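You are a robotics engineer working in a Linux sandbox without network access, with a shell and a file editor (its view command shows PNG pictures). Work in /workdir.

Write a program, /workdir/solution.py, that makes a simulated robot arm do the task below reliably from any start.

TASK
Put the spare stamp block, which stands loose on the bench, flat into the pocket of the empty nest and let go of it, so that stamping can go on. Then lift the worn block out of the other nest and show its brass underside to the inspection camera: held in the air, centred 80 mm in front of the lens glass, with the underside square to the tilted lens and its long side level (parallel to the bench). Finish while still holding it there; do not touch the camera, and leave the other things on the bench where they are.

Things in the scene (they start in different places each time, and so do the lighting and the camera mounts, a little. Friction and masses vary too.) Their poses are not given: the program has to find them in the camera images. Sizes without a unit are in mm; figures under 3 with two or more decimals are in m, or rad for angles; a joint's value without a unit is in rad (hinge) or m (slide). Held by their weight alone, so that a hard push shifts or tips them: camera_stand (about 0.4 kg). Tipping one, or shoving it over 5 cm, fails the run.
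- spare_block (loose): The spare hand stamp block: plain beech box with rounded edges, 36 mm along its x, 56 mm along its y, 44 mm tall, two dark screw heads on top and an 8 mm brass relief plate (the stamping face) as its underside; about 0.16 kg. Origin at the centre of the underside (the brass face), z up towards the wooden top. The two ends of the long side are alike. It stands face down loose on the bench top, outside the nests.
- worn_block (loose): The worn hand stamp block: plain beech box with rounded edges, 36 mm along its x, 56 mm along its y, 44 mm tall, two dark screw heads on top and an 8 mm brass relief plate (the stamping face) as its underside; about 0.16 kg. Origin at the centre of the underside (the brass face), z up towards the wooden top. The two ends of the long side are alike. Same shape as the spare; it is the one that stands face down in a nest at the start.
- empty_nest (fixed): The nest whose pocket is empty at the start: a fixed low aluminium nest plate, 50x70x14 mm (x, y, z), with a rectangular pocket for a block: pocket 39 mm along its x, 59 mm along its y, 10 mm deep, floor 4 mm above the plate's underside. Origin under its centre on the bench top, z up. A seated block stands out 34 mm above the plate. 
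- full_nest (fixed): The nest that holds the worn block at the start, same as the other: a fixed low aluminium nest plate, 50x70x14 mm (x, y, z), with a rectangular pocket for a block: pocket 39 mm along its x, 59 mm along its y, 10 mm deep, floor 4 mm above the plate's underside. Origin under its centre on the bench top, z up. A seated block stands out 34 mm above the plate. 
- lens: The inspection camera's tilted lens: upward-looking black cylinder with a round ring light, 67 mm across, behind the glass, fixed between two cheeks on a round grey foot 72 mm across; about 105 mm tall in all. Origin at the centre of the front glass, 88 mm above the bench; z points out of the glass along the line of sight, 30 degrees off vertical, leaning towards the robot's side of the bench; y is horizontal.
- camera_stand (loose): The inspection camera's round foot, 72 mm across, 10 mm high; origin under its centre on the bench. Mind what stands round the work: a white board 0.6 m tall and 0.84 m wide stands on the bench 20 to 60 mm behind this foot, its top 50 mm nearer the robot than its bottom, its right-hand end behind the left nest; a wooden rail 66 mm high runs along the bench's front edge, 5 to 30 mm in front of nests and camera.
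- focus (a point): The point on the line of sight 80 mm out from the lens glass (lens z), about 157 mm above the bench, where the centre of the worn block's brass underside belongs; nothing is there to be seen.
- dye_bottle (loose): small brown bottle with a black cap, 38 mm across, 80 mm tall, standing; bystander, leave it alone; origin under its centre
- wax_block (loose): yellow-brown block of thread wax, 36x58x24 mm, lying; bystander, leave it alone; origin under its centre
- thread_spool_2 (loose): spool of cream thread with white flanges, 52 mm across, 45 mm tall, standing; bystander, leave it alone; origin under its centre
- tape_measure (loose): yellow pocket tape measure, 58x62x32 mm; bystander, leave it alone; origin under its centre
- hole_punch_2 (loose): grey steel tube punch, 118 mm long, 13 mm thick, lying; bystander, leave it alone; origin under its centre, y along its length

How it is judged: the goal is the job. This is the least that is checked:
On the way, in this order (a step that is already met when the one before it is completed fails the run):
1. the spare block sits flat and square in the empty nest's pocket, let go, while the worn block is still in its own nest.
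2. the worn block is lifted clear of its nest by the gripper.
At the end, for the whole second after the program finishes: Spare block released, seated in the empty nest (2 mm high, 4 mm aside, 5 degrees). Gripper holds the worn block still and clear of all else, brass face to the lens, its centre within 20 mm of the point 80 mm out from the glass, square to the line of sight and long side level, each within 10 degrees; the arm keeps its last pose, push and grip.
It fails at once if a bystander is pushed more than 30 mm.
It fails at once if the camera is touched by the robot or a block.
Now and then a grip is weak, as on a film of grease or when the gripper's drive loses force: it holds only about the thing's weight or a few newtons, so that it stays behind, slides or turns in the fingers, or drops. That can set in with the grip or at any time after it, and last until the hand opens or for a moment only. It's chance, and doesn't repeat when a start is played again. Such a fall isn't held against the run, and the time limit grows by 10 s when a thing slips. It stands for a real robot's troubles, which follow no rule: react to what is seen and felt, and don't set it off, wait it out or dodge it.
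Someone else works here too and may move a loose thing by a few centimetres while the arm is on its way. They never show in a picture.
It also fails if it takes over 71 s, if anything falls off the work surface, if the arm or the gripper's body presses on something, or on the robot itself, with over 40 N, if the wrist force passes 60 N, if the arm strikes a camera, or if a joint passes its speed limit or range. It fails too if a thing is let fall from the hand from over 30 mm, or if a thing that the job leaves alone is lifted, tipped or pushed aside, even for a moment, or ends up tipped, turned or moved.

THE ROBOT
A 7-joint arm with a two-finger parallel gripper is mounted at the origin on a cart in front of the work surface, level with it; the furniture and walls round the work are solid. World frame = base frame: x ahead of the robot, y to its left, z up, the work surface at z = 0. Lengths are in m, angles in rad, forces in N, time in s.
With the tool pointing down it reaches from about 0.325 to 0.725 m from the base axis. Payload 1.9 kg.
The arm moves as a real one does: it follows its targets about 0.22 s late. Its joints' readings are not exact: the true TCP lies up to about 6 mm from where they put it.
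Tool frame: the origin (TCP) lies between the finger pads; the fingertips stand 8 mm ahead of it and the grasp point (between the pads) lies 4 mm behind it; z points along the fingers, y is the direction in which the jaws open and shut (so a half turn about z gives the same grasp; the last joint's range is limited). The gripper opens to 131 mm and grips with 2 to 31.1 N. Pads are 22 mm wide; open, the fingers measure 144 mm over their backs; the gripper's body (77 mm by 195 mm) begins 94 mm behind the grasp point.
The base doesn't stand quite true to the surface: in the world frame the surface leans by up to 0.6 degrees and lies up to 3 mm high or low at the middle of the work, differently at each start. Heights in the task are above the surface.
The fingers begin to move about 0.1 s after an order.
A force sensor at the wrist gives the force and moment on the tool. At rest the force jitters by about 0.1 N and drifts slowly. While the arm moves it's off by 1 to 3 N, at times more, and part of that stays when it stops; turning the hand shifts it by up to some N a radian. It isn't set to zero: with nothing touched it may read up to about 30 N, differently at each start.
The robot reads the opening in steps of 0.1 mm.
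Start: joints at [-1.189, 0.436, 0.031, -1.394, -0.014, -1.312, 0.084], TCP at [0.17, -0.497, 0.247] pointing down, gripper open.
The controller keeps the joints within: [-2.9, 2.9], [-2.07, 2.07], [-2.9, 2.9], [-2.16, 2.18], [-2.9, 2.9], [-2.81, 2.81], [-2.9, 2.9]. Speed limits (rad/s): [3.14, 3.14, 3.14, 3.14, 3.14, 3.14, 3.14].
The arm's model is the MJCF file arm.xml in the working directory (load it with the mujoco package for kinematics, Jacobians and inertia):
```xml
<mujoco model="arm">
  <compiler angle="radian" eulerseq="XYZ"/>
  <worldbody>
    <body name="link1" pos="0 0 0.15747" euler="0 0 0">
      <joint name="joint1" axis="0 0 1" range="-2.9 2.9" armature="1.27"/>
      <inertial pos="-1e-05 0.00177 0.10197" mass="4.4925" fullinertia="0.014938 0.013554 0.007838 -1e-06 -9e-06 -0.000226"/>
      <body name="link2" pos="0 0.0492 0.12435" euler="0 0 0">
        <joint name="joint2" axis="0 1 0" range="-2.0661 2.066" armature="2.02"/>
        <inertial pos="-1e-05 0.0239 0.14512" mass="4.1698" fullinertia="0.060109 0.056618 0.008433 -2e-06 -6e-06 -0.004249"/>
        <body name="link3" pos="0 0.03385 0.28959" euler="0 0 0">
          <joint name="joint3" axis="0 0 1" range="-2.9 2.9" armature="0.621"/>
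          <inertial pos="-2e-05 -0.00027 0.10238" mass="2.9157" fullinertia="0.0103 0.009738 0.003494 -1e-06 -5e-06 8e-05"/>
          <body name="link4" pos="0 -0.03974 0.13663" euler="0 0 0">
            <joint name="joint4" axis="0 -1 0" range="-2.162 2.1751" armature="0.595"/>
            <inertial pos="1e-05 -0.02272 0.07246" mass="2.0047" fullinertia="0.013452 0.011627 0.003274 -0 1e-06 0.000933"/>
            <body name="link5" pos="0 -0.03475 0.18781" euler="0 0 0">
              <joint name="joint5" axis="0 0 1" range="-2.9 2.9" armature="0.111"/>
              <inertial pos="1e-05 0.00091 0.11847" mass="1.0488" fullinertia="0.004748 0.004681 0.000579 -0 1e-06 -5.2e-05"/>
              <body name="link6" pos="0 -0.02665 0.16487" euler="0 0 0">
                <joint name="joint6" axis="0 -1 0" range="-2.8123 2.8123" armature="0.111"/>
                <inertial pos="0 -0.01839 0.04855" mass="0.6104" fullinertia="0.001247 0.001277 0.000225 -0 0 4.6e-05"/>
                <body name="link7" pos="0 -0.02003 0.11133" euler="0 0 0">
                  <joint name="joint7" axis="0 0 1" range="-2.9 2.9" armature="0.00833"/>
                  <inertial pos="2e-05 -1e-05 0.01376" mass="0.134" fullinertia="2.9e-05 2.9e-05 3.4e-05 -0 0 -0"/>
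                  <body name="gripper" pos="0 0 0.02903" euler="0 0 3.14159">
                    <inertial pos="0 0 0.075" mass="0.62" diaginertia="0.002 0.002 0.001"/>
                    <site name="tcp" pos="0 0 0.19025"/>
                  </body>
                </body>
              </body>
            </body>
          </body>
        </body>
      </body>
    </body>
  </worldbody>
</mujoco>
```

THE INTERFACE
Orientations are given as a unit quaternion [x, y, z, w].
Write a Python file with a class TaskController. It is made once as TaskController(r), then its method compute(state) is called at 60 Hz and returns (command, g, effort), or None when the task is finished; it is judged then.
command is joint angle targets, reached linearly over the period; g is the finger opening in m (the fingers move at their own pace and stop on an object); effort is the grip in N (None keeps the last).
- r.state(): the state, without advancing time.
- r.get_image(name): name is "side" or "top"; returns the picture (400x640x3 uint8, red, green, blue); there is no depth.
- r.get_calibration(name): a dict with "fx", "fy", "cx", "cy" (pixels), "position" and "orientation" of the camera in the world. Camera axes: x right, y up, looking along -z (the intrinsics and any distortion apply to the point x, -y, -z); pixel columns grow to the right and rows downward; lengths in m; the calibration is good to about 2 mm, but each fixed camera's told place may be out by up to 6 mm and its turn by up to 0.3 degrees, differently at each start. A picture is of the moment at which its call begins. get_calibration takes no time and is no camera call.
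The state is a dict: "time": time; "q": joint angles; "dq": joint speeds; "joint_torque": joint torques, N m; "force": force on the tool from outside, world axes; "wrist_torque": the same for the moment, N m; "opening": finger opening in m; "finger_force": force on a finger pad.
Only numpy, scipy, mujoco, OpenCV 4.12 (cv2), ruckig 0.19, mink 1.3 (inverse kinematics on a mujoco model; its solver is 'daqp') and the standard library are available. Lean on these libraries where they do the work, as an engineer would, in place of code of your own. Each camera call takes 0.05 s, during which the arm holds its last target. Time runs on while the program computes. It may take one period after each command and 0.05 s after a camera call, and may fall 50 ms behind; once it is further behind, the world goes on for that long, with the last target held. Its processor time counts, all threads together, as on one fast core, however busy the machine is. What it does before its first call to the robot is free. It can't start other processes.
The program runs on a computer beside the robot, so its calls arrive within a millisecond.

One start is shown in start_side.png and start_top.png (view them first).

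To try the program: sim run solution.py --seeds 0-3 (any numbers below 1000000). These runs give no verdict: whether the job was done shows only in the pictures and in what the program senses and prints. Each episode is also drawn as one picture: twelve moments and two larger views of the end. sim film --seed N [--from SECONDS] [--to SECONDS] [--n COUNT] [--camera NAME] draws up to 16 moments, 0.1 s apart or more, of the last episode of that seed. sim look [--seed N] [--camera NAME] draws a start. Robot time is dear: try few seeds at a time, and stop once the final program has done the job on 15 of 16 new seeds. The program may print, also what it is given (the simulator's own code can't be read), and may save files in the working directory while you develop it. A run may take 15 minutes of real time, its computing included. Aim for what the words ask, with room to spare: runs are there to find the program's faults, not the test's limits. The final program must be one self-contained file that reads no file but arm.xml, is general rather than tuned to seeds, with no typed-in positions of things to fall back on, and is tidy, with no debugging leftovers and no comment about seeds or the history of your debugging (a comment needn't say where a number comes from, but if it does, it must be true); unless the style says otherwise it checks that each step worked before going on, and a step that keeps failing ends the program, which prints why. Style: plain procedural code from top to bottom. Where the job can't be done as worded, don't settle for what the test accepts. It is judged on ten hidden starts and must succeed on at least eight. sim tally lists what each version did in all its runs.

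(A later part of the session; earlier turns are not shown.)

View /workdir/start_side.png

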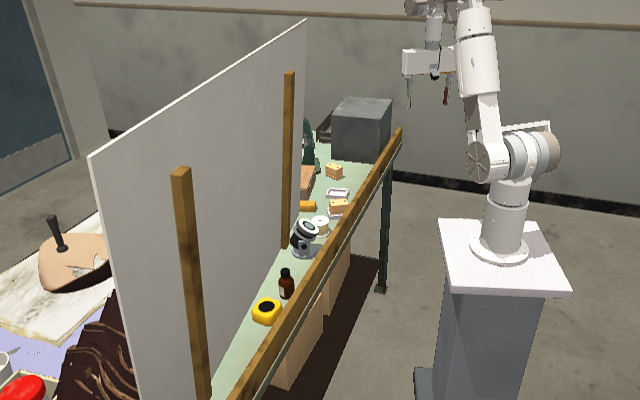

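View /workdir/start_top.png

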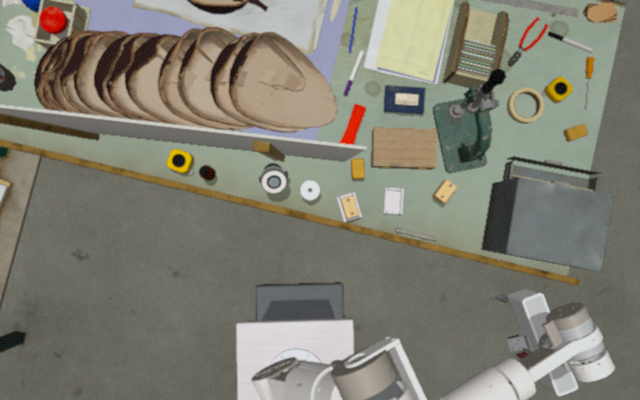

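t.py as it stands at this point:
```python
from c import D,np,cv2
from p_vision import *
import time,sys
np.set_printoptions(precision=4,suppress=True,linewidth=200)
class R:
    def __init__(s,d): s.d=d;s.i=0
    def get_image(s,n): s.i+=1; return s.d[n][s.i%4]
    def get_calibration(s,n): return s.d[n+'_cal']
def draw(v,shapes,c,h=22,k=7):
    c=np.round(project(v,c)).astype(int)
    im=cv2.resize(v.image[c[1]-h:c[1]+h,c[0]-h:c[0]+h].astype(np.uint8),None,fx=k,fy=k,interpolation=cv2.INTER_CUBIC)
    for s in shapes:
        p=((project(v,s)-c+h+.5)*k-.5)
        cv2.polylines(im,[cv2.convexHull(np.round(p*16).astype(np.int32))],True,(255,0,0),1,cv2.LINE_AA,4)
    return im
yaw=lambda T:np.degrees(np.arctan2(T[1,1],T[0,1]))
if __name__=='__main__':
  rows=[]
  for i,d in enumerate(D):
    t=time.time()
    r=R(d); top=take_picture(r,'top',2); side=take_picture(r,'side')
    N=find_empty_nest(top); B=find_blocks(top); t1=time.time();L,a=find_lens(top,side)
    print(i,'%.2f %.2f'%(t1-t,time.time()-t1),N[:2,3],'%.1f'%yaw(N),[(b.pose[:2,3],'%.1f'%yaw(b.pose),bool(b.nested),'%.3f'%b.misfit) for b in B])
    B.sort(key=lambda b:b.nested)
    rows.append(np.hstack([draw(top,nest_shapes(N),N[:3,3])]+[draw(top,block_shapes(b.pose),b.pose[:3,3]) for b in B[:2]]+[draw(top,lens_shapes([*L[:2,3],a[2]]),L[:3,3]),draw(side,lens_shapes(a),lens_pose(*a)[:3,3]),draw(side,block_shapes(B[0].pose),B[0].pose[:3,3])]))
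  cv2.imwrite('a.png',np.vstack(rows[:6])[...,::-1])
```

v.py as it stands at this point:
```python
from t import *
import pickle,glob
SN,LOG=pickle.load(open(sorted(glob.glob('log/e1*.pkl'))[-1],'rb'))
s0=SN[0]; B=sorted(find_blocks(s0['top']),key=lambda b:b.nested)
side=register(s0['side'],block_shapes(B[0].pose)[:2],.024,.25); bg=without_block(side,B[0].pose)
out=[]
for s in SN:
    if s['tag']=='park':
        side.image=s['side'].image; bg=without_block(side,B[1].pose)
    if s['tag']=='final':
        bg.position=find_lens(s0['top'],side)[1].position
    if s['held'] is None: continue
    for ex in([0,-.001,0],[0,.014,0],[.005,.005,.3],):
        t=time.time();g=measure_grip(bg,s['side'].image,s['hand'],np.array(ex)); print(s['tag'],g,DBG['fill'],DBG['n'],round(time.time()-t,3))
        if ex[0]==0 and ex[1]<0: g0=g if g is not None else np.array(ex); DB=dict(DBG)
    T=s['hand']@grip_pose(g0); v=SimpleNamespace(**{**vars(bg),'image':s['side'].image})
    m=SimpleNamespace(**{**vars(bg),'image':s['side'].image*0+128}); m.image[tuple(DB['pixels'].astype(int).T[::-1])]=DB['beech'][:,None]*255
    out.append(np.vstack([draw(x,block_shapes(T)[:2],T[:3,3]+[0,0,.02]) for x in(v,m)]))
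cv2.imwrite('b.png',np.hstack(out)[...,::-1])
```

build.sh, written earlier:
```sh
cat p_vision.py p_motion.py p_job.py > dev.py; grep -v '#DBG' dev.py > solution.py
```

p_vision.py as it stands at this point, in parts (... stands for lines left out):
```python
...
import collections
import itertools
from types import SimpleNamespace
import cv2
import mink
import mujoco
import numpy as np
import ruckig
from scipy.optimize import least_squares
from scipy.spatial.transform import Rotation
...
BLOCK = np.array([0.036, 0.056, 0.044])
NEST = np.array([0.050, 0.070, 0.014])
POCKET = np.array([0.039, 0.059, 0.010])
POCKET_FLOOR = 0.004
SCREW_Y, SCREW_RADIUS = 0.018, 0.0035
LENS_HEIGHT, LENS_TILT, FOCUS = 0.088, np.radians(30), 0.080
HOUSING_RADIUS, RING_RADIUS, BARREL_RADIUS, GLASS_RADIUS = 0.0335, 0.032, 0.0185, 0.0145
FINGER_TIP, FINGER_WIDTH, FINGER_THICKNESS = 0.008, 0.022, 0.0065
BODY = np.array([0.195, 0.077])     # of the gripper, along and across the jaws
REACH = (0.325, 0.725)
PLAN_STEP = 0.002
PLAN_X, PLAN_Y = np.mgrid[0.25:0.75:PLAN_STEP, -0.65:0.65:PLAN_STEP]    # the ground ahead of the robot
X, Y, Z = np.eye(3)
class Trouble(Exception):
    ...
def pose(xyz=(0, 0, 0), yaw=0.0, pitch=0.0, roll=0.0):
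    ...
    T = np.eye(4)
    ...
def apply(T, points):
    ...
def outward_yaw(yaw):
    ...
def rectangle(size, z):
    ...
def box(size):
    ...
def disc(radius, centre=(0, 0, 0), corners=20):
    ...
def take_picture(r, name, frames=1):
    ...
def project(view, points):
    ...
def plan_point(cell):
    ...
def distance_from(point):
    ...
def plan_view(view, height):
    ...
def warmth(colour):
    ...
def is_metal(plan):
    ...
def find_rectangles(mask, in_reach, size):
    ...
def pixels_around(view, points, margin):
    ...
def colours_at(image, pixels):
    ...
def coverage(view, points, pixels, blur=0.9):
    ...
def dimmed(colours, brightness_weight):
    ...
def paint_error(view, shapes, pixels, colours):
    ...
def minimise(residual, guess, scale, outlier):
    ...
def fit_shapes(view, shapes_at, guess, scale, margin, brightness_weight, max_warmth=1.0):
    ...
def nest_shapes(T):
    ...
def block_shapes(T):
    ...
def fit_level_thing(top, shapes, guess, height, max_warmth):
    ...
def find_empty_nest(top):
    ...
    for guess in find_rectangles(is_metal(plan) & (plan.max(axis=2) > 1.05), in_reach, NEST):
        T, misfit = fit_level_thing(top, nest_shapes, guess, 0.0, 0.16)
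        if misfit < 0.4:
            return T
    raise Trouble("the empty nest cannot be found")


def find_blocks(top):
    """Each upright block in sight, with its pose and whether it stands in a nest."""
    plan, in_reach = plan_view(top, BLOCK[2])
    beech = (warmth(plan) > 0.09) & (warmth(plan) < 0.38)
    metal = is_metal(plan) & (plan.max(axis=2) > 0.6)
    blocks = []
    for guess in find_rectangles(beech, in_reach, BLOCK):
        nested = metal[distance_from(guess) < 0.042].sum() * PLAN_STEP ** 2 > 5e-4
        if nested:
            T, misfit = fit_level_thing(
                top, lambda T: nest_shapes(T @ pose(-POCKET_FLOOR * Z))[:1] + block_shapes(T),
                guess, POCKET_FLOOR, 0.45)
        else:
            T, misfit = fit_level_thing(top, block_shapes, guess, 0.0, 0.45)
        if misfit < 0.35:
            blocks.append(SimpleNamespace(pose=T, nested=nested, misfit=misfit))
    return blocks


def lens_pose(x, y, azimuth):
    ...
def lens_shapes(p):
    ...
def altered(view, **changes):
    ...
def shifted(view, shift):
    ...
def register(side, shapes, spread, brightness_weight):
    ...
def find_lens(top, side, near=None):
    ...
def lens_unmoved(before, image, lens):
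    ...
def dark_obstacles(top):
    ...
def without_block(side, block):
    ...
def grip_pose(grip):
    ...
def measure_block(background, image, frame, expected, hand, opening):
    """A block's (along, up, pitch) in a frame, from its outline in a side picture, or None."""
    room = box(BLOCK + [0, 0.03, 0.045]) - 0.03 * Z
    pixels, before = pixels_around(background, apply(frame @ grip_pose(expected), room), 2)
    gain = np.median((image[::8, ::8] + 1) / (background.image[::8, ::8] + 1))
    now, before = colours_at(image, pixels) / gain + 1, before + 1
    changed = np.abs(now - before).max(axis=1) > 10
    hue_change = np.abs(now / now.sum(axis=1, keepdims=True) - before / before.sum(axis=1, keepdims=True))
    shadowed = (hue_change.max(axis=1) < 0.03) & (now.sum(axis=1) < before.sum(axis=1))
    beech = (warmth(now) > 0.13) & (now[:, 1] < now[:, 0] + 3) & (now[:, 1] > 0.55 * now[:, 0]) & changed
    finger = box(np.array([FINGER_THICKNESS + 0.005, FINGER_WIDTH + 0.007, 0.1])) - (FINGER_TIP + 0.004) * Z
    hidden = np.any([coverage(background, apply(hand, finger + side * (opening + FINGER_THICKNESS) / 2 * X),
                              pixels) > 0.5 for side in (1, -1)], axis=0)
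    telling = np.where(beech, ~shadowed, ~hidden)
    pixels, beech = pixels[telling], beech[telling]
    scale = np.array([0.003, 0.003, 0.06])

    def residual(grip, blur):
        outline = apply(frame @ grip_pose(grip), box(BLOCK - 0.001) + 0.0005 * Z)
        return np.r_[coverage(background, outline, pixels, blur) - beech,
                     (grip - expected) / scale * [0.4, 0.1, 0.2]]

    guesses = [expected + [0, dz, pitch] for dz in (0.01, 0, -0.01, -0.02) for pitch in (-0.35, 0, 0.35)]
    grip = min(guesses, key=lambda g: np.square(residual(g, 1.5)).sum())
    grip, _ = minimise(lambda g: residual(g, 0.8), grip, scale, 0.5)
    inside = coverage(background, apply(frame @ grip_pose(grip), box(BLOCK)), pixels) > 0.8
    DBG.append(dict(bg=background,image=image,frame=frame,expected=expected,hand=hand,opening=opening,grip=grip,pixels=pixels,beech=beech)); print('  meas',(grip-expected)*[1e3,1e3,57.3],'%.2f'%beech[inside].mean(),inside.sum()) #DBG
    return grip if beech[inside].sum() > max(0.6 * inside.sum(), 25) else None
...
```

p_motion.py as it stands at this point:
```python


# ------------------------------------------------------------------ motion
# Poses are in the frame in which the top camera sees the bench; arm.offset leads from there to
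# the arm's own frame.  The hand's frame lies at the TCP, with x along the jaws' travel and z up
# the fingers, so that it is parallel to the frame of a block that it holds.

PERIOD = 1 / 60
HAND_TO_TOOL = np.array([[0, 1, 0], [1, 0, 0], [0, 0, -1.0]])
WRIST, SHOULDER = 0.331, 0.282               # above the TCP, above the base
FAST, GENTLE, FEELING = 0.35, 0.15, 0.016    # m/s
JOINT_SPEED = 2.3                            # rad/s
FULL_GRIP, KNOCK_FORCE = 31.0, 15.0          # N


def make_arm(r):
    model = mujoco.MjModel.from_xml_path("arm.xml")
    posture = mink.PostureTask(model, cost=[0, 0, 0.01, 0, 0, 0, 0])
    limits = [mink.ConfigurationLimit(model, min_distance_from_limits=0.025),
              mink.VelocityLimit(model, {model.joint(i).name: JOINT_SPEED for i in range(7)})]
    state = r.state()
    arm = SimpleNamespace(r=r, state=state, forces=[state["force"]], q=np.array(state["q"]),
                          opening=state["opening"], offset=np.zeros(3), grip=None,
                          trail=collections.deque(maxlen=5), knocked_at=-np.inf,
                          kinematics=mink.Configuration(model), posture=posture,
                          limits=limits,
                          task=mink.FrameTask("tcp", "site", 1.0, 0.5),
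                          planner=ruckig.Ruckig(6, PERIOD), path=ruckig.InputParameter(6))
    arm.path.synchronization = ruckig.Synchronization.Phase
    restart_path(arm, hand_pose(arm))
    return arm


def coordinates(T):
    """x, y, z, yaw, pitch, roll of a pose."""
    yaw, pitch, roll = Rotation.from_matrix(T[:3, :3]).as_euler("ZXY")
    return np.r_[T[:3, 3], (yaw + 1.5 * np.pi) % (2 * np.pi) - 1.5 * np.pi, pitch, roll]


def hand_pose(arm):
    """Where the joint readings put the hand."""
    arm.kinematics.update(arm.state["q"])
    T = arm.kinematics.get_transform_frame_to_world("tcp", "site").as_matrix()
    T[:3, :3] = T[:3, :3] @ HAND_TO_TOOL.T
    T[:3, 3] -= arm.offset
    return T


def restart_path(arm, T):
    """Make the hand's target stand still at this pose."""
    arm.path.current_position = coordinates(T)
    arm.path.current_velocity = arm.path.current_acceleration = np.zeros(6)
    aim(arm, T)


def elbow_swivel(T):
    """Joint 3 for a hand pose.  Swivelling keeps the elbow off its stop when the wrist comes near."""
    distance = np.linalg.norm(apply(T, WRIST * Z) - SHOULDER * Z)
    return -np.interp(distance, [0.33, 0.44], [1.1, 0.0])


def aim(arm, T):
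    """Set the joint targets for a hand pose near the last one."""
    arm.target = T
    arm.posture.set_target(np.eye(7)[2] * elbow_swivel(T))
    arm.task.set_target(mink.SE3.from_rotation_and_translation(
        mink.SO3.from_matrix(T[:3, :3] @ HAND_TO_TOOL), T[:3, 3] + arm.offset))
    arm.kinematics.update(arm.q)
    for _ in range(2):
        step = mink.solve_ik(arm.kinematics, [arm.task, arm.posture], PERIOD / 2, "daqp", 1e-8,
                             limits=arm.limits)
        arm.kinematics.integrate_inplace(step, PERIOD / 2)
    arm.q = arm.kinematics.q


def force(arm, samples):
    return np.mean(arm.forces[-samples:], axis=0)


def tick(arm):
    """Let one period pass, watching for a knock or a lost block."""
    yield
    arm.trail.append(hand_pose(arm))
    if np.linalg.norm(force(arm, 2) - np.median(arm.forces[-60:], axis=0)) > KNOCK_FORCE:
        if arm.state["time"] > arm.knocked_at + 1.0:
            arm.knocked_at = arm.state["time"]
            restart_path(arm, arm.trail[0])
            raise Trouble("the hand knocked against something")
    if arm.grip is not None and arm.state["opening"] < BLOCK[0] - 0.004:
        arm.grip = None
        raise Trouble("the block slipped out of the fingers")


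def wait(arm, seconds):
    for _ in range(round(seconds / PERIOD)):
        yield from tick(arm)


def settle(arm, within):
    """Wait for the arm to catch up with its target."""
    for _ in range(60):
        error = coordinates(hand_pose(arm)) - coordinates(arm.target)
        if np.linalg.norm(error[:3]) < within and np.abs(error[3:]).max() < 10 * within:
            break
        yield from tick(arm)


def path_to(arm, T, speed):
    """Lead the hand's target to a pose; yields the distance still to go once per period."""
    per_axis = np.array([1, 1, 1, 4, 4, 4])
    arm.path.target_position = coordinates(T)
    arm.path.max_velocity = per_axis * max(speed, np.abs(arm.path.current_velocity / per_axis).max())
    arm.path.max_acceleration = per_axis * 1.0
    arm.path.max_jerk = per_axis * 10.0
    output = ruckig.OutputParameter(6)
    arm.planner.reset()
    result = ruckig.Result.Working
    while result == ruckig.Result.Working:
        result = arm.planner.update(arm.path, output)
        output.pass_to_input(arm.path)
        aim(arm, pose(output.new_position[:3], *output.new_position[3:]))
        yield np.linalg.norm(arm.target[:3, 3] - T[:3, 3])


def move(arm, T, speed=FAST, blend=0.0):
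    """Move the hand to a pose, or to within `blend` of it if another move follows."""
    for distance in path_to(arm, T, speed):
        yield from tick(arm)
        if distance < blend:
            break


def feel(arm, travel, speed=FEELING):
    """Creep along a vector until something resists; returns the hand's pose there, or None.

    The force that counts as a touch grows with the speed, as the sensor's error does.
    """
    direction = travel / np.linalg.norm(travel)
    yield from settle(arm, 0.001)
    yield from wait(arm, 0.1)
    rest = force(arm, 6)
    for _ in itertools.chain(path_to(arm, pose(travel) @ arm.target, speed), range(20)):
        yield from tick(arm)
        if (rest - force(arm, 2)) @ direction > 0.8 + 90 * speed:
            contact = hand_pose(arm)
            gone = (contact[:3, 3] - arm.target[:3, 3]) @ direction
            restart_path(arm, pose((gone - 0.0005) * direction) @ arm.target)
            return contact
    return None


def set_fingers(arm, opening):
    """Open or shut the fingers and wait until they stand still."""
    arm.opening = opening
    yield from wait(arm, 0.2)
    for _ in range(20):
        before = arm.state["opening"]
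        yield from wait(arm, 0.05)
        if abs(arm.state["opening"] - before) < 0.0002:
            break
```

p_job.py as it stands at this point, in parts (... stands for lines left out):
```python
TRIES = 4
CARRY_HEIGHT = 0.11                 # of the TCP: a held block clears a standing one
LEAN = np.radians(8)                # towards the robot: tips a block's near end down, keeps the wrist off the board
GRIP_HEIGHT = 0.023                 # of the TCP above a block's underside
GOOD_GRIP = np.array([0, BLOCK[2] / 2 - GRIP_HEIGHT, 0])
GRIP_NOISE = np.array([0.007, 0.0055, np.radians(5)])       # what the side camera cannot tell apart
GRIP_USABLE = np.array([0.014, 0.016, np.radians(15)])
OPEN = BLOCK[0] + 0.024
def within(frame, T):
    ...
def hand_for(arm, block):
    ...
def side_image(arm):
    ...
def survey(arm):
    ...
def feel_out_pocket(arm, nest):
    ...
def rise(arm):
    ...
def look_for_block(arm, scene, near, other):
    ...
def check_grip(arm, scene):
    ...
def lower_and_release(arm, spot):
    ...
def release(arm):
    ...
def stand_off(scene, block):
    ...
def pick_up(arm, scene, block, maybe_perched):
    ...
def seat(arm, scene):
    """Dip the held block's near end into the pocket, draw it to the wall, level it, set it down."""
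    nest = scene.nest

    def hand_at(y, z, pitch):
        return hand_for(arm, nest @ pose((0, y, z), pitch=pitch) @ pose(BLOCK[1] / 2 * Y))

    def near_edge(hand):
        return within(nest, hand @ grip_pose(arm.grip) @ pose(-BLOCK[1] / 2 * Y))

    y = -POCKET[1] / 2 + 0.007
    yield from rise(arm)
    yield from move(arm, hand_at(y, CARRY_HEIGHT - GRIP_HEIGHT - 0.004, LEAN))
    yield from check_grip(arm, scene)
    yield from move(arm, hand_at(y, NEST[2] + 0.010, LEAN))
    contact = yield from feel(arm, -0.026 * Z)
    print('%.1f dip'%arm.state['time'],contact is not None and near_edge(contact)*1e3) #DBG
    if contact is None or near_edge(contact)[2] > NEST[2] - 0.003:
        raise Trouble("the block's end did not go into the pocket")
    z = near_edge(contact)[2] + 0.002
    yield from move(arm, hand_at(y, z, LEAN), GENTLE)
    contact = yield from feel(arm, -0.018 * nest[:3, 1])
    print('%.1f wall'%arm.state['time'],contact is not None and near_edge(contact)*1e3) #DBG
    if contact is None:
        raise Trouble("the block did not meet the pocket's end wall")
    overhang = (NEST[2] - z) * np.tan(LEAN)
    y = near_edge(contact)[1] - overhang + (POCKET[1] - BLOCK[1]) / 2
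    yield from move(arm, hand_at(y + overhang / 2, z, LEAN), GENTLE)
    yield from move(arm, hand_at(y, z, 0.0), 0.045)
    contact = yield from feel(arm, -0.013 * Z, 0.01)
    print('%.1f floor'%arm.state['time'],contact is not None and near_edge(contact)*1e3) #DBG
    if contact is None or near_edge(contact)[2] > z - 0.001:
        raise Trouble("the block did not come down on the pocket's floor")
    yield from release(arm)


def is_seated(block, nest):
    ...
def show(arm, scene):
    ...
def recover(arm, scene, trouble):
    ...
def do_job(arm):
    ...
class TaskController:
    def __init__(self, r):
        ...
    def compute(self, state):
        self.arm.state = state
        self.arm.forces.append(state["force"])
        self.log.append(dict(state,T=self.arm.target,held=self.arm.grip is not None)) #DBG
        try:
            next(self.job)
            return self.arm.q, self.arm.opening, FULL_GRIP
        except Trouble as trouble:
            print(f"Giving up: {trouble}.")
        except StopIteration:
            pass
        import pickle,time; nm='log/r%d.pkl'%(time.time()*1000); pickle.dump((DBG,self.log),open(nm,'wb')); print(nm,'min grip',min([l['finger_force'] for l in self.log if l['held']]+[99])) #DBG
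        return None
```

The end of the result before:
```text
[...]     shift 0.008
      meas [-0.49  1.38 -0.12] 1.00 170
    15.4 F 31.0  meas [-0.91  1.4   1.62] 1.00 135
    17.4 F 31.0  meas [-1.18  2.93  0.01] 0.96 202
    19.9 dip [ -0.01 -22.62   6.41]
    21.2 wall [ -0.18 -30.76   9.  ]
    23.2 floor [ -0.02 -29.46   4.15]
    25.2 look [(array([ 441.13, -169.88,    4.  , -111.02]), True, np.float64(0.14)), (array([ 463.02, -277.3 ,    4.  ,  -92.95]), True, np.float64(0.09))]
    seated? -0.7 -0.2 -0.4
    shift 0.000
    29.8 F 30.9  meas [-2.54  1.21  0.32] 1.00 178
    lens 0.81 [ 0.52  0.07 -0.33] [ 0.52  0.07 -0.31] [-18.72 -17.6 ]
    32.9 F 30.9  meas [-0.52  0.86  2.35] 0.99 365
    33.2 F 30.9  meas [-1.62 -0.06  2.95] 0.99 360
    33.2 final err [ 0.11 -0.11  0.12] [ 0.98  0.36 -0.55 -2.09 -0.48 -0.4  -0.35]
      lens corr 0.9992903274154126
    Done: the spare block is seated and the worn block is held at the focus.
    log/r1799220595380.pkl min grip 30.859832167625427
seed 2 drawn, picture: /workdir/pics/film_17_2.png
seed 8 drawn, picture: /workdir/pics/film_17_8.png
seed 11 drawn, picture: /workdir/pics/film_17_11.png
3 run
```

```bash
cd /workdir; cat > s.py <<'E'
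import sys,pickle,numpy as np,cv2
from dev import *
from t import draw
def sheet(f):
    D,LOG=pickle.load(open(f,'rb')); out=[]
    for e in D:
        if 'grip' in e:
            T=e['frame']@grip_pose(e['grip']); v=altered(e['bg'],image=e['image']); m=altered(v,image=v.image*0+128); m.image[e['pixels'][:,1],e['pixels'][:,0]]=e['beech'][:,None]*255
            out.append(np.vstack([draw(x,block_shapes(T)[:2],T[:3,3]+[0,0,.02],22,4) for x in(v,m)]))
        elif 'side' not in e: out.append(cv2.resize(e['top'].image[140:270,320:496].astype(np.uint8),(476,352),interpolation=cv2.INTER_CUBIC))
    return np.hstack(out)
if __name__=='__main__':
    S=[sheet(f) for f in sys.argv[1:]]; rows=[s[:,i:i+2100] for s in S for i in range(0,s.shape[1],2100)]
    cv2.imwrite('b.png',np.vstack([np.pad(s,((0,0),(0,2100-s.shape[1]),(0,0))) for s in rows])[...,::-1])
E
python s.py log/r1799220604043.pkl log/r1799220595380.pkl
```

View /workdir/b.png

View /workdir/pics/film_17_2.png

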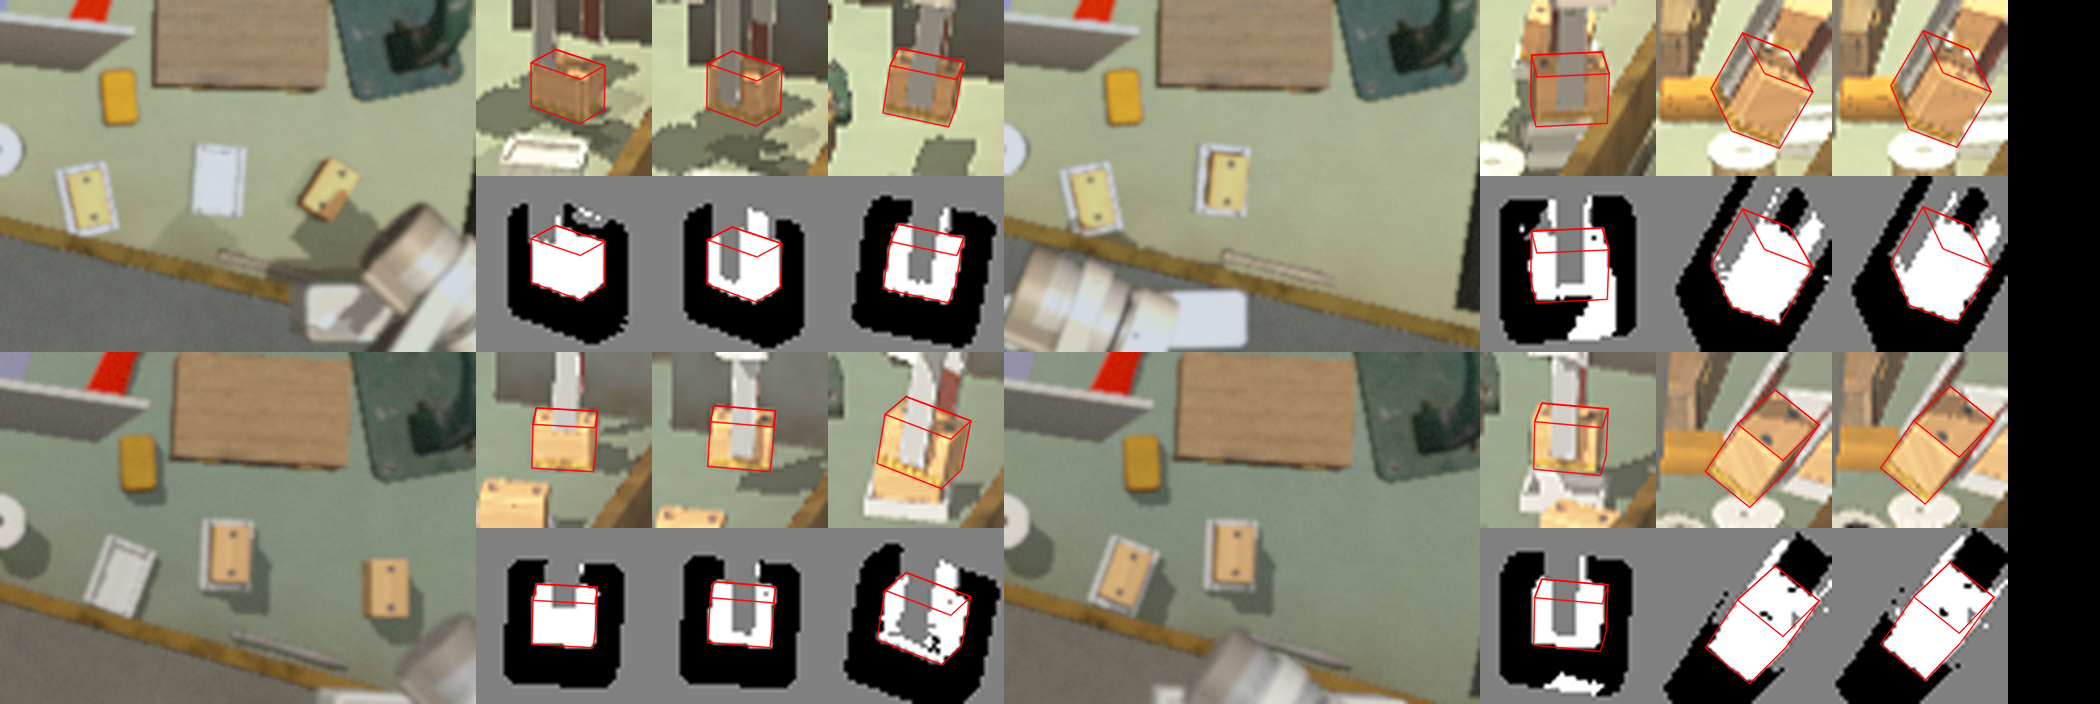

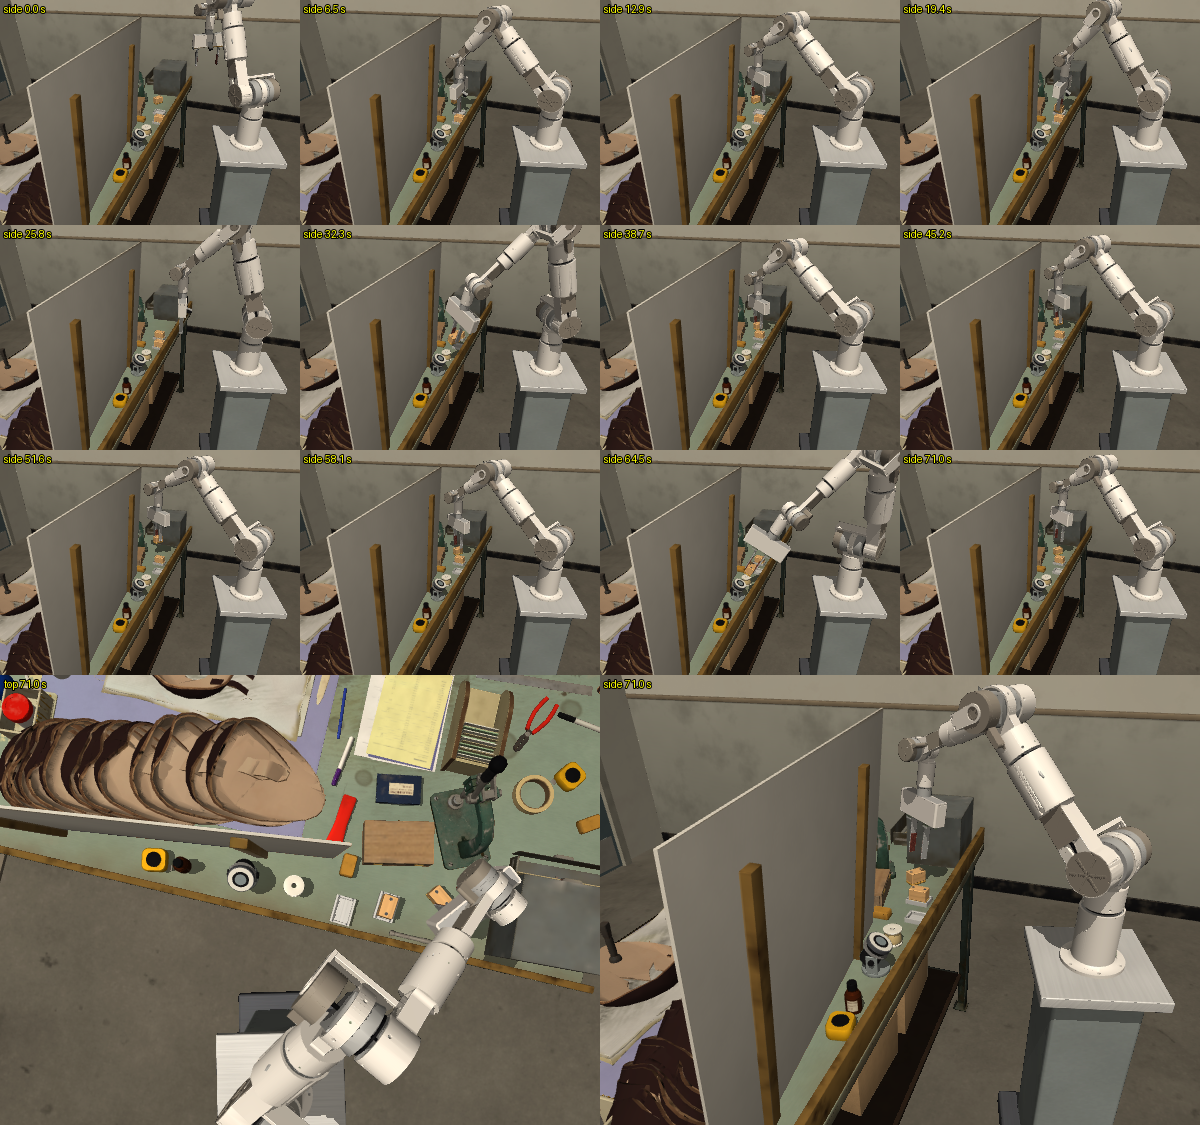

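```bash
cd /workdir; cat > v.py <<'E'
import dev,pickle
from dev import *
from t import R,D
np.set_printoptions(precision=2,suppress=True,linewidth=200)
DB,LOG=pickle.load(open('log/r1799220604043.pkl','rb'))
L=[l for l in LOG if 18.3<l['time']<23.2]; arm=make_arm(SimpleNamespace(state=lambda:LOG[0]))
for l in L[::8]:
    arm.state=l; print('%.2f'%l['time'],coordinates(hand_pose(arm))*[1e3,1e3,1e3,57.3,57.3,57.3],l['force']-L[0]['force'],(l['wrist_torque']-L[0]['wrist_torque'])*5)
_,I=pickle.load(open('log/exp1.pkl','rb'))
views=[take_picture(R({'top':[i['top']]*4,'top_cal':i['top_cal']}),'top') for i in I[:2]]+[e['top'] for e in DB if 'top' in e]
def show():
    for v in views: print([(coordinates(b.pose)[:4]*[1e3,1e3,1e3,57.3],round(float(b.misfit),2)) for b in find_blocks(v)])
    print([round(float(b.misfit),2) for d in D for b in find_blocks(take_picture(R(d),'top'))])
    print(np.array([coordinates(find_empty_nest(take_picture(R(d),'top',3)))[3]*57.3 for d in D]))
show()
def dm(c,w):
    m=c.mean(axis=1,keepdims=True); return (c-m)*150/(m+20)+w*m
dev.dimmed=dm; show()
dev.dimmed=lambda c,w:dm(c,w/2); show()
E
python v.py
```

```text
18.32 [ 467.83 -282.87   37.34  -96.26    8.      0.  ] [0. 0. 0.] [0. 0. 0.]
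18.45 [ 467.82 -282.89   35.21  -96.26    8.      0.  ] [0.2  0.15 0.06] [0.03 0.07 0.  ]
18.58 [ 467.82 -282.89   33.08  -96.26    8.      0.  ] [0.52 0.56 0.12] [ 0.06  0.02 -0.01]
18.72 [ 467.82 -282.88   30.95  -96.26    8.      0.  ] [ 0.33  0.11 -0.15] [ 0.03  0.01 -0.02]
18.85 [ 467.97 -283.22   29.39  -96.27    8.03   -0.02] [-0.9   1.26  4.86] [1.04 0.31 0.16]
18.98 [ 468.45 -283.42   29.03  -96.26    8.11   -0.06] [-0.12  0.78  3.2 ] [ 0.4  -0.37  0.05]
19.12 [ 467.06 -282.52   29.05  -96.29    7.89    0.06] [-0.43  0.37  0.11] [0.15 0.22 0.02]
19.25 [ 467.12 -282.54   30.1   -96.29    7.91    0.05] [ 0.09  0.59 -0.05] [ 0.04 -0.01 -0.03]
19.38 [ 467.09 -282.51   30.63  -96.28    7.92    0.04] [0.53 0.69 0.13] [ 0.05  0.02 -0.  ]
19.52 [ 467.29 -282.71   31.03  -96.28    7.95    0.02] [ 0.43  0.7  -0.05] [ 0.04  0.01 -0.01]
19.65 [ 467.51 -282.86   31.28  -96.28    7.98    0.01] [-0.12  0.44  0.11] [ 0.02  0.06 -0.02]
19.78 [ 467.64 -282.88   31.66  -96.25    8.02   -0.01] [ 0.09  0.33 -0.04] [-0.02 -0.1  -0.  ]
19.92 [ 465.94 -282.64   31.68  -96.21    8.     -0.03] [0.23 0.59 0.21] [0.06 0.   0.  ]
20.05 [ 463.78 -282.51   31.61  -96.23    8.     -0.02] [ 0.01  0.81 -0.03] [0.03 0.02 0.02]
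20.18 [ 461.58 -282.36   31.58  -96.26    8.     -0.02] [ 0.49  0.2  -0.02] [-0.    0.03 -0.01]
20.32 [ 460.69 -282.28   31.97  -96.21    8.15   -0.06] [ 1.34 -0.07  0.47] [-0.18 -1.3   0.08]
20.45 [ 458.93 -282.08   32.19  -96.22    8.2    -0.06] [1.5 0.5 0.7] [-0.1  -2.16  0.12]
20.58 [ 457.32 -281.88   32.5   -96.2     8.26   -0.08] [3.   0.39 2.06] [-0.   -3.16  0.14]
20.72 [ 455.6  -281.69   32.34  -96.23    8.15   -0.05] [ 2.23 -0.06  0.79] [-0.44 -2.07  0.05]
20.85 [ 455.35 -281.35   30.96  -96.35    7.83    0.1 ] [0.61 0.31 0.32] [-0.06 -0.47  0.02]
20.98 [ 456.14 -281.7    30.67  -96.37    7.36    0.09] [-0.37 -0.28  0.19] [-0.    0.1   0.01]
21.12 [ 458.02 -281.77   30.39  -96.31    6.45    0.06] [-0.34  0.45 -0.76] [ 0.06 -0.04  0.01]
21.25 [ 459.21 -281.95   30.    -96.27    5.25    0.03] [ 0.21 -0.08  0.52] [-0.02 -0.15  0.01]
21.38 [ 460.22 -282.06   29.54  -96.26    3.96    0.02] [0.21 0.32 0.51] [-0.05 -0.47 -0.01]
21.52 [ 460.64 -282.14   29.27  -96.25    2.59    0.02] [-0.93  0.41  3.02] [ 0.52 -0.14  0.05]
21.65 [ 461.34 -282.23   28.69  -96.25    1.27    0.01] [-0.67  0.95  3.71] [ 0.64 -0.03  0.04]
21.78 [ 461.85 -282.28   28.11  -96.25    0.48   -0.01] [-0.15  0.55  4.16] [ 0.59 -0.38  0.01]
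21.92 [ 461.86 -282.29   27.98  -96.26    0.18   -0.01] [-0.07  0.66  3.69] [ 0.54 -0.72  0.04]
22.05 [ 461.84 -282.29   27.93  -96.26    0.09   -0.01] [0.32 0.73 4.44] [ 0.81 -0.7   0.06]
22.18 [ 461.81 -282.29   27.27  -96.26    0.04   -0.01] [0.1  0.43 4.87] [ 0.76 -0.88  0.05]
22.32 [ 461.84 -282.3    25.96  -96.26    0.03   -0.  ] [0.04 0.83 4.83] [ 0.94 -0.7   0.04]
22.45 [ 462.05 -282.34   24.62  -96.26    0.05   -0.01] [0.67 1.28 4.77] [ 0.97 -0.82  0.02]
22.58 [ 462.2  -282.53   24.34  -96.27    0.09   -0.05] [0.63 0.98 2.2 ] [-0.05 -0.8  -0.09]
22.72 [ 460.88 -282.18   23.39  -96.26   -0.09    0.  ] [0.43 0.37 1.86] [-0.08 -0.67 -0.  ]
22.85 [ 460.36 -282.03   23.31  -96.27   -0.17    0.03] [0.32 0.16 1.35] [-0.11 -0.68 -0.01]
22.98 [ 460.95 -282.04   24.16  -96.25   -0.09    0.01] [0.61 0.52 1.47] [-0.03 -0.7   0.  ]
23.12 [ 460.98 -282.06   24.97  -96.26   -0.08    0.02] [0.26 0.34 1.69] [-0.08 -0.7  -0.02]
[(array([ 460.74, -167.54,    4.  , -110.59]), 0.06), (array([ 439.02, -408.91,    0.  ,  -62.75]), 0.04)]
[(array([ 460.74, -167.55,    4.  , -110.56]), 0.06)]
[(array([ 445.08, -408.6 ,    0.  , -125.17]), 0.07), (array([ 451.85, -151.85,    4.  ,  -79.53]), 0.19)]
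[(array([ 454.23, -395.44,    0.  , -125.17]), 0.24), (array([ 451.86, -151.85,    4.  ,  -79.61]), 0.2)]
[(array([ 465.63, -288.05,    4.  ,  -97.49]), 0.15), (array([ 451.85, -151.82,    4.  ,  -79.41]), 0.3)]
[0.06, 0.04, 0.09, 0.06, 0.07, 0.03, 0.08, 0.06, 0.16, 0.08, 0.13, 0.07, 0.22, 0.1, 0.08, 0.04, 0.08, 0.2, 0.09, 0.05, 0.1, 0.07, 0.09, 0.07]
[ -82.33  -94.84 -104.99  -73.32 -109.26  -97.89 -101.82  -78.14  -96.26  -77.69  -74.55 -110.58]
[(array([ 460.76, -167.61,    4.  , -110.52]), 0.09), (array([ 439.01, -409.36,    0.  ,  -62.84]), 0.06)]
[(array([ 460.76, -167.62,    4.  , -110.5 ]), 0.09), (array([ 438.66, -407.76,    4.  ,  -63.94]), 0.34)]
[(array([ 445.12, -409.28,    0.  , -125.24]), 0.11)]
[(array([ 454.04, -396.17,    0.  , -125.19]), 0.32)]
[(array([ 466.21, -288.57,    4.  ,  -97.34]), 0.2)]
[0.09, 0.06, 0.14, 0.11, 0.11, 0.07, 0.13, 0.11, 0.27, 0.11, 0.21, 0.09, 0.15, 0.12, 0.09, 0.11, 0.16, 0.09, 0.16, 0.13, 0.13, 0.09]
[ -82.33  -94.85 -104.99  -73.33 -109.24  -97.89 -101.89  -78.15  -96.22  -77.62  -74.54 -110.57]
[(array([ 460.61, -167.57,    4.  , -110.83]), 0.07), (array([ 439.01, -409.27,    0.  ,  -62.96]), 0.06)]
[(array([ 460.6 , -167.58,    4.  , -110.82]), 0.07), (array([ 438.8 , -407.58,    4.  ,  -63.77]), 0.18)]
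[(array([ 445.05, -409.83,    0.  , -125.17]), 0.13)]
[(array([ 453.98, -396.51,    0.  , -125.41]), 0.26)]
[(array([ 466.08, -288.1 ,    4.  ,  -97.26]), 0.18)]
[0.07, 0.06, 0.09, 0.08, 0.11, 0.08, 0.13, 0.13, 0.23, 0.06, 0.2, 0.09, 0.16, 0.1, 0.1, 0.13, 0.08, 0.06, 0.1, 0.11, 0.07, 0.06]
[ -82.38  -94.86 -104.99  -73.31 -109.19  -97.77 -101.78  -78.16  -96.27  -77.72  -74.54 -110.47]
```

```bash
cd /workdir; python - <<'E'
s=open('p_vision.py').read()
s=s.replace('''        if misfit < 0.35:
            blocks.append(SimpleNamespace(pose=T, nested=nested, misfit=misfit))''','''        if misfit < 0.6 and shows_screws(top, T):
            blocks.append(SimpleNamespace(pose=T, nested=nested))
            blocks[-1].misfit=misfit #DBG''')
s=s.replace('''def find_blocks(''','''def shows_screws(top, block):
    """Whether both screw heads are darker than the wood round them, as on an upright block."""
    def red(points):
        pixel = project(top, apply(block, points)).astype(np.float32)[None]
        return np.median(cv2.remap(top.image, pixel[..., 0], pixel[..., 1], cv2.INTER_LINEAR)[..., 0])

    heads = [(0, y, BLOCK[2]) for y in (SCREW_Y, -SCREW_Y)]
    if SCR is not None: SCR.append([round(float(red(disc(0.001, head)) / red(disc(0.007, head))),2) for head in heads]) #DBG
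    return all(red(disc(0.001, head)) < 0.9 * red(disc(0.007, head)) for head in heads)


SCR=None #DBG
def find_blocks(''')
a=s.index('    scale = np.array([0.003, 0.003, 0.06])'); b=s.index('    DBG.append(dict(bg=')
s=s[:a]+'''    # One picture shows no depth.  Seen end on, the block's place along its length is taken as known,
    # and the fit's first parameter takes up the camera's sideways error instead.
    sight = np.abs(frame[:3, :2].T @ (frame[:3, 3] - background.position))
    end_on = abs(frame[2, 0]) > 0.3 or sight[1] > 2 * sight[0]
    scale = np.array([0.003, 0.003, 0.06])

    def grip_at(p):
        return expected + p * [not end_on, 1, 1]

    def outline(p):
        return apply(frame @ pose(end_on * p[0] * X) @ grip_pose(grip_at(p)), box(BLOCK - 0.001) + 0.0005 * Z)

    def residual(p, blur):
        return np.r_[coverage(background, outline(p), pixels, blur) - beech, p / scale * [0.4, 0.1, 0.2]]

    guesses = np.array(list(itertools.product([0], [0.01, 0, -0.01, -0.02], [-0.35, 0, 0.35])))
    p = min(guesses, key=lambda p: np.square(residual(p, 1.5)).sum())
    p, _ = minimise(lambda p: residual(p, 0.8), p, scale, 0.5)
    inside = coverage(background, outline(p), pixels) > 0.8
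    grip=grip_at(p); print(' across %.1f'%(p[0]*1e3) if end_on else '',end='') #DBG
'''+s[b:]
s=s.replace("return grip if beech","return grip_at(p) if beech")
open('p_vision.py','w').write(s)

s=open('p_motion.py').read()
a=s.index('def feel('); b=s.index('def set_fingers')
s=s[:a]+'''def feel(arm, travel, speed=FEELING):
    """Creep down or sideways until something resists; returns the hand's pose there, or None.

    A sideways touch is read from the wrist's moment, which is much quieter than its force.
    Downwards, the force that counts as a touch grows with the speed, as the sensor's error does.
    """
    direction = travel / np.linalg.norm(travel)
    sideways = abs(direction[2]) < 0.5
    threshold = 0.6 if sideways else 0.8 + 90 * speed

    def resistance(samples):
        if sideways:
            return np.cross(Z, direction) @ np.mean(arm.moments[-samples:], axis=0) / SENSOR_LEVER
        return -direction @ force(arm, samples)

    yield from settle(arm, 0.001)
    yield from wait(arm, 0.1)
    rest = resistance(6)
    for _ in itertools.chain(path_to(arm, pose(travel) @ arm.target, speed), range(18)):
        yield from tick(arm)
        if resistance(2) - rest > threshold:
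            contact = hand_pose(arm)
            gone = (contact[:3, 3] - arm.target[:3, 3]) @ direction
            restart_path(arm, pose((gone - 0.0005) * direction) @ arm.target)
            return contact
    return None


'''+s[b:]
s=s.replace('forces=[state["force"]], q=np.array(state["q"]),','forces=[state["force"]], moments=[], q=np.array(state["q"]),')
s=s.replace("JOINT_SPEED =","SENSOR_LEVER = 0.2                           # from the force sensor to the fingertips\nJOINT_SPEED =")
open('p_motion.py','w').write(s)

s=open('p_job.py').read()
s=s.replace('''        self.arm.forces.append(state["force"])
''','''        self.arm.forces.append(state["force"])
        self.arm.moments.append(state["wrist_torque"])
        if state['time']>69.5 and not hasattr(self,'d'): import pickle,time; self.d=nm='log/r%d.pkl'%(time.time()*1000); pickle.dump((DBG,self.log),open(nm,'wb')); print(nm) #DBG
''')
a=s.index("    contact = yield from feel(arm, -0.026 * Z)"); b=s.index("    print('%.1f wall'")
s=s[:a]+'''    z = NEST[2] - 0.0055
    contact = yield from feel(arm, (z - NEST[2] - 0.010) * Z, 0.014)
    print('%.1f dip'%arm.state['time'],contact is not None and near_edge(contact)*1e3) #DBG
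    if contact is not None:
        z = near_edge(contact)[2] + 0.0015
        if z > NEST[2] - 0.0015:
            raise Trouble("the block's end did not go into the pocket")
        yield from move(arm, hand_at(y, z, LEAN), GENTLE)
    contact = yield from feel(arm, -0.016 * nest[:3, 1], 0.008)
'''+s[b:]
s=s.replace("near_edge(contact)[2] > z - 0.001:","near_edge(contact)[2] > min(z - 0.0005, NEST[2] - 0.005):")
s=s.replace("feel(arm, -0.013 * Z, 0.01)","feel(arm, -0.013 * Z, 0.008)")
open('p_job.py','w').write(s)
E
sh build.sh; cat > v.py <<'E'
import dev,pickle
from dev import *
from t import R,D
DB,LOG=pickle.load(open('log/r1799220604043.pkl','rb'))
_,I=pickle.load(open('log/exp1.pkl','rb'))
views=[take_picture(R({'top':[i['top']]*4,'top_cal':i['top_cal']}),'top') for i in I[:2]]+[e['top'] for e in DB if 'top' in e]+[take_picture(R(d),'top') for d in D]
for v in views:
    dev.SCR=[]; print([round(float(b.misfit),2) for b in find_blocks(v)],dev.SCR)
E
python v.py;  sim run dev.py --seeds 2,8,12,13
```

```text
[0.06, 0.04] [[0.78, 0.72], [0.72, 0.71]]
[0.06, 0.38] [[0.76, 0.72], [0.72, 0.7]]
[0.07, 0.19] [[0.75, 0.74], [0.78, 0.76], [1.01, 0.93]]
[0.24, 0.2] [[0.71, 0.71], [0.78, 0.74], [0.99, 0.96]]
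[0.15, 0.3] [[0.73, 0.84], [0.78, 0.74], [0.99, 0.96]]
[0.06, 0.04] [[0.77, 0.72], [0.72, 0.71]]
[0.09, 0.06] [[0.68, 0.72], [0.76, 0.71]]
[0.07, 0.03] [[0.73, 0.75], [0.7, 0.68]]
[0.08, 0.06] [[0.76, 0.74], [0.77, 0.72]]
[0.16, 0.08] [[0.73, 0.74], [0.76, 0.73]]
[0.13, 0.07] [[0.75, 0.74], [0.75, 0.73], [0.99, 0.9]]
[0.22, 0.1] [[0.75, 0.76], [0.74, 0.72]]
[0.08, 0.04] [[0.7, 0.69], [0.69, 0.72]]
[0.08, 0.2] [[0.75, 0.74], [0.78, 0.75], [1.01, 0.93]]
[0.09, 0.05] [[0.77, 0.74], [0.72, 0.76], [1.01, 0.97]]
[0.1, 0.07] [[0.72, 0.71], [0.75, 0.71]]
[0.09, 0.07] [[0.74, 0.75], [0.76, 0.71]]
seed 2: ran (34.53 s, 0.89 s of it while the program computed)
  peaks (forces smoothed over 0.04 s; joint_speed as a share of its limit): {'wrist_N': 7.49, 'joint_speed': 0.56}; upsets: ['spare_block was moved 19 mm at 1.6 s']
  printed:
    lens 0.81 [ 0.53  0.08 -0.15] [ 0.53  0.08 -0.12] [-8.36 -6.79]
    8.0 offset [-8.46  0.59 -4.87]
    9.7 look [(array([ 456.69, -165.35,    4.  , -107.31]), True, np.float64(0.15)), (array([ 495.96, -427.26,    0.  ,  -51.17]), False, np.float64(0.08))]
    shift 0.027
      meas [-0.05  2.02 -0.92] 1.00 221
    14.9 F 30.9  meas [-1.21  1.06  1.86] 1.00 164
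    16.9 F 30.9  meas [0.39 2.78 0.11] 1.00 178
    19.5 dip False
    20.9 wall [  0.08 -30.82   8.66]
    22.8 floor [  0.02 -29.77   5.9 ]
    24.8 look [(array([ 456.68, -165.35,    4.  , -107.35]), True, np.float64(0.15)), (array([ 461.95, -274.69,    4.  , -109.4 ]), True, np.float64(0.08))]
    seated? -101.6 -41.1 1.9
    seated? -0.1 -0.0 -0.1
    shift 0.000
    29.3 F 30.9  meas [-2.22  3.45 -2.89] 1.00 178
    lens 0.82 [ 0.53  0.08 -0.12] [ 0.53  0.08 -0.12] [-6.91 -6.91]
    32.7 F 30.9 across -2.4  meas [ 0.   -2.86  4.49] 0.99 322
    33.1 F 30.9 across -2.5  meas [ 0.   -2.87  3.03] 0.99 328
    33.1 final err [-0.09 -0.16  0.02] [ 0.93  0.34 -0.57 -2.1  -0.27 -0.3  -0.79]
      lens corr 0.9999063530910273
    Done: the spare block is seated and the worn block is held at the focus.
    log/r1799220800256.pkl min grip 30.866435766220093
seed 8: ran (39.35 s, 1.23 s of it while the program computed)
  peaks (forces smoothed over 0.04 s; joint_speed as a share of its limit): {'wrist_N': 6.52, 'joint_speed': 0.46}; upsets: ['spare_block was moved 16 mm at 1.6 s']
  printed:
    lens 0.84 [0.53 0.1  0.32] [0.53 0.1  0.31] [18.4  17.89]
    7.9 offset [-2.4   4.99 -2.86]
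    9.6 look [(array([ 454.23, -395.43,    0.  , -125.14]), False, np.float64(0.24)), (array([ 451.86, -151.83,    4.  ,  -79.6 ]), True, np.float64(0.21))]
    shift 0.000
      meas [-0.48  0.94 -0.48] 1.00 204
    14.3 F 31.0  meas [-0.17  1.78  0.48] 1.00 163
    15.9 F 31.0  meas [0.64 0.76 0.45] 1.00 164
    18.5 dip False
    19.8 wall [  0.12 -29.44   8.65]
    21.8 floor [  0.09 -28.42   4.26]
    23.9 look [(array([ 468.29, -287.63,    4.  ,  -96.03]), True, np.float64(0.11)), (array([ 451.88, -151.82,    4.  ,  -79.49]), True, np.float64(0.3))]
    seated? -0.0 0.2 0.2
    shift 0.000
    28.3 s: the block slipped out of the fingers
    29.5 look [(array([ 468.31, -287.61,    4.  ,  -96.06]), True, np.float64(0.11)), (array([ 451.89, -151.1 ,    4.  ,  -79.64]), True, np.float64(0.32))]
    shift 0.000
    34.5 F 31.0  meas [-0.91 -1.99  1.21] 1.00 172
    lens 0.84 [0.53 0.1  0.33] [0.53 0.1  0.31] [18.92 17.9 ]
    37.5 F 31.0 across 0.6  meas [0.   0.96 2.1 ] 0.99 327
    37.9 F 31.0 across 0.9  meas [0.   0.92 1.8 ] 1.00 333
    37.9 final err [0.05 0.13 0.08] [ 0.76  0.37 -0.68 -1.97  0.75 -0.45  0.8 ]
      lens corr 0.959878218367052
    Done: the spare block is seated and the worn block is held at the focus.
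    log/r1799220817877.pkl min grip 0.1357861090511392
seed 12: ran (37.69 s, 1.06 s of it while the program computed)
  peaks (forces smoothed over 0.04 s; joint_speed as a share of its limit): {'wrist_N': 8.21, 'joint_speed': 0.47}
  printed:
    lens 0.86 [0.53 0.06 0.1 ] [0.53 0.06 0.1 ] [5.67 5.9 ]
    8.3 offset [-4.72 -2.72 -1.02]
    10.3 look [(array([ 445.32, -284.05,    4.  , -104.48]), True, np.float64(0.11)), (array([ 449.22, -414.81,    0.  , -103.17]), False, np.float64(0.04))]
    shift 0.000
      meas [-0.1  -8.14  2.32] 0.96 208
    12.0 s: the block has been moved
    13.3 look [(array([ 445.32, -284.08,    4.  , -104.41]), True, np.float64(0.1)), (array([ 449.22, -414.81,    0.  , -103.17]), False, np.float64(0.04))]
    shift 0.000
      meas [ 0.12 -7.4   3.52] 0.97 206
    18.0 F 31.0  meas [-0.39  3.77  0.01] 1.00 148
    20.0 F 31.0  meas [-0.7   3.63  3.85] 0.84 167
    22.6 dip False
    24.1 wall [ -0.06 -31.82   8.65]
    26.2 floor [  0.01 -30.88   3.53]
    28.3 look [(array([ 445.31, -284.09,    4.  , -104.29]), True, np.float64(0.1)), (array([ 451.88, -145.89,    4.  , -106.96]), True, np.float64(0.16))]
    seated? 133.4 32.8 2.4
    seated? -0.9 -0.7 -0.2
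    shift 0.000
    32.9 F 31.0  meas [-2.49  3.42  2.57] 1.00 174
    lens 0.86 [0.53 0.06 0.1 ] [0.53 0.06 0.1 ] [5.82 5.89]
    35.8 F 31.0 across 0.4  meas [ 0.    1.56 -2.3 ] 0.99 319
    36.2 F 31.0 across 0.8  meas [ 0.    0.99 -1.71] 0.99 320
    36.2 final err [0.04 0.14 0.12] [ 0.83  0.37 -0.72 -2.01  0.53 -0.36  1.23]
      lens corr 0.9859713071428636
    Done: the spare block is seated and the worn block is held at the focus.
    log/r1799220800397.pkl min grip 30.95037281513214
seed 13: ran (33.93 s, 1.06 s of it while the program computed)
  peaks (forces smoothed over 0.04 s; joint_speed as a share of its limit): {'wrist_N': 7.46, 'joint_speed': 0.52}; upsets: ['spare_block was moved 32 mm at 1.5 s']
  printed:
    lens 0.85 [ 0.53  0.11 -0.41] [ 0.53  0.11 -0.44] [-23.32 -25.  ]
    8.0 offset [-7.63  1.2  -2.86]
    9.7 look [(array([ 462.09, -161.18,    4.  ,  -91.99]), True, np.float64(0.06)), (array([ 443.73, -450.23,    0.  ,  -83.83]), False, np.float64(0.03))]
    shift 0.031
      meas [0.18 0.86 1.64] 1.00 129
    14.9 F 30.9  meas [0.44 0.34 0.54] 0.99 137
    16.5 F 30.9  meas [1.22 0.73 0.04] 1.00 172
    19.1 dip False
    20.5 wall [  0.11 -30.09   8.6 ]
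    22.5 floor [  0.34 -28.97   5.03]
    24.5 look [(array([ 440.37, -277.99,    4.  ,  -81.87]), True, np.float64(0.06)), (array([ 462.09, -161.17,    4.  ,  -92.01]), True, np.float64(0.06))]
    seated? -0.4 0.7 -0.4
    shift 0.000
    29.1 F 31.0  meas [ 0.1   0.98 -2.98] 0.96 162
    lens 0.85 [ 0.53  0.11 -0.41] [ 0.53  0.11 -0.44] [-23.38 -25.02]
    31.9 F 31.0 across -0.1  meas [ 0.   -1.31  2.54] 0.98 397
    32.4 F 31.0 across -0.1  meas [ 0.   -1.43  3.05] 0.98 388
    32.4 final err [ 0.09 -0.18 -0.07] [ 0.75  0.3  -0.16 -2.09 -0.74 -0.6   0.04]
      lens corr 0.9754833224934729
    Done: the spare block is seated and the worn block is held at the focus.
    log/r1799220798487.pkl min grip 30.901102423667908
seed 2 drawn, picture: /workdir/pics/film_21_2.png
seed 8 drawn, picture: /workdir/pics/film_21_8.png
seed 12 drawn, picture: /workdir/pics/film_21_12.png
seed 13 drawn, picture: /workdir/pics/film_21_13.png
4 run
```

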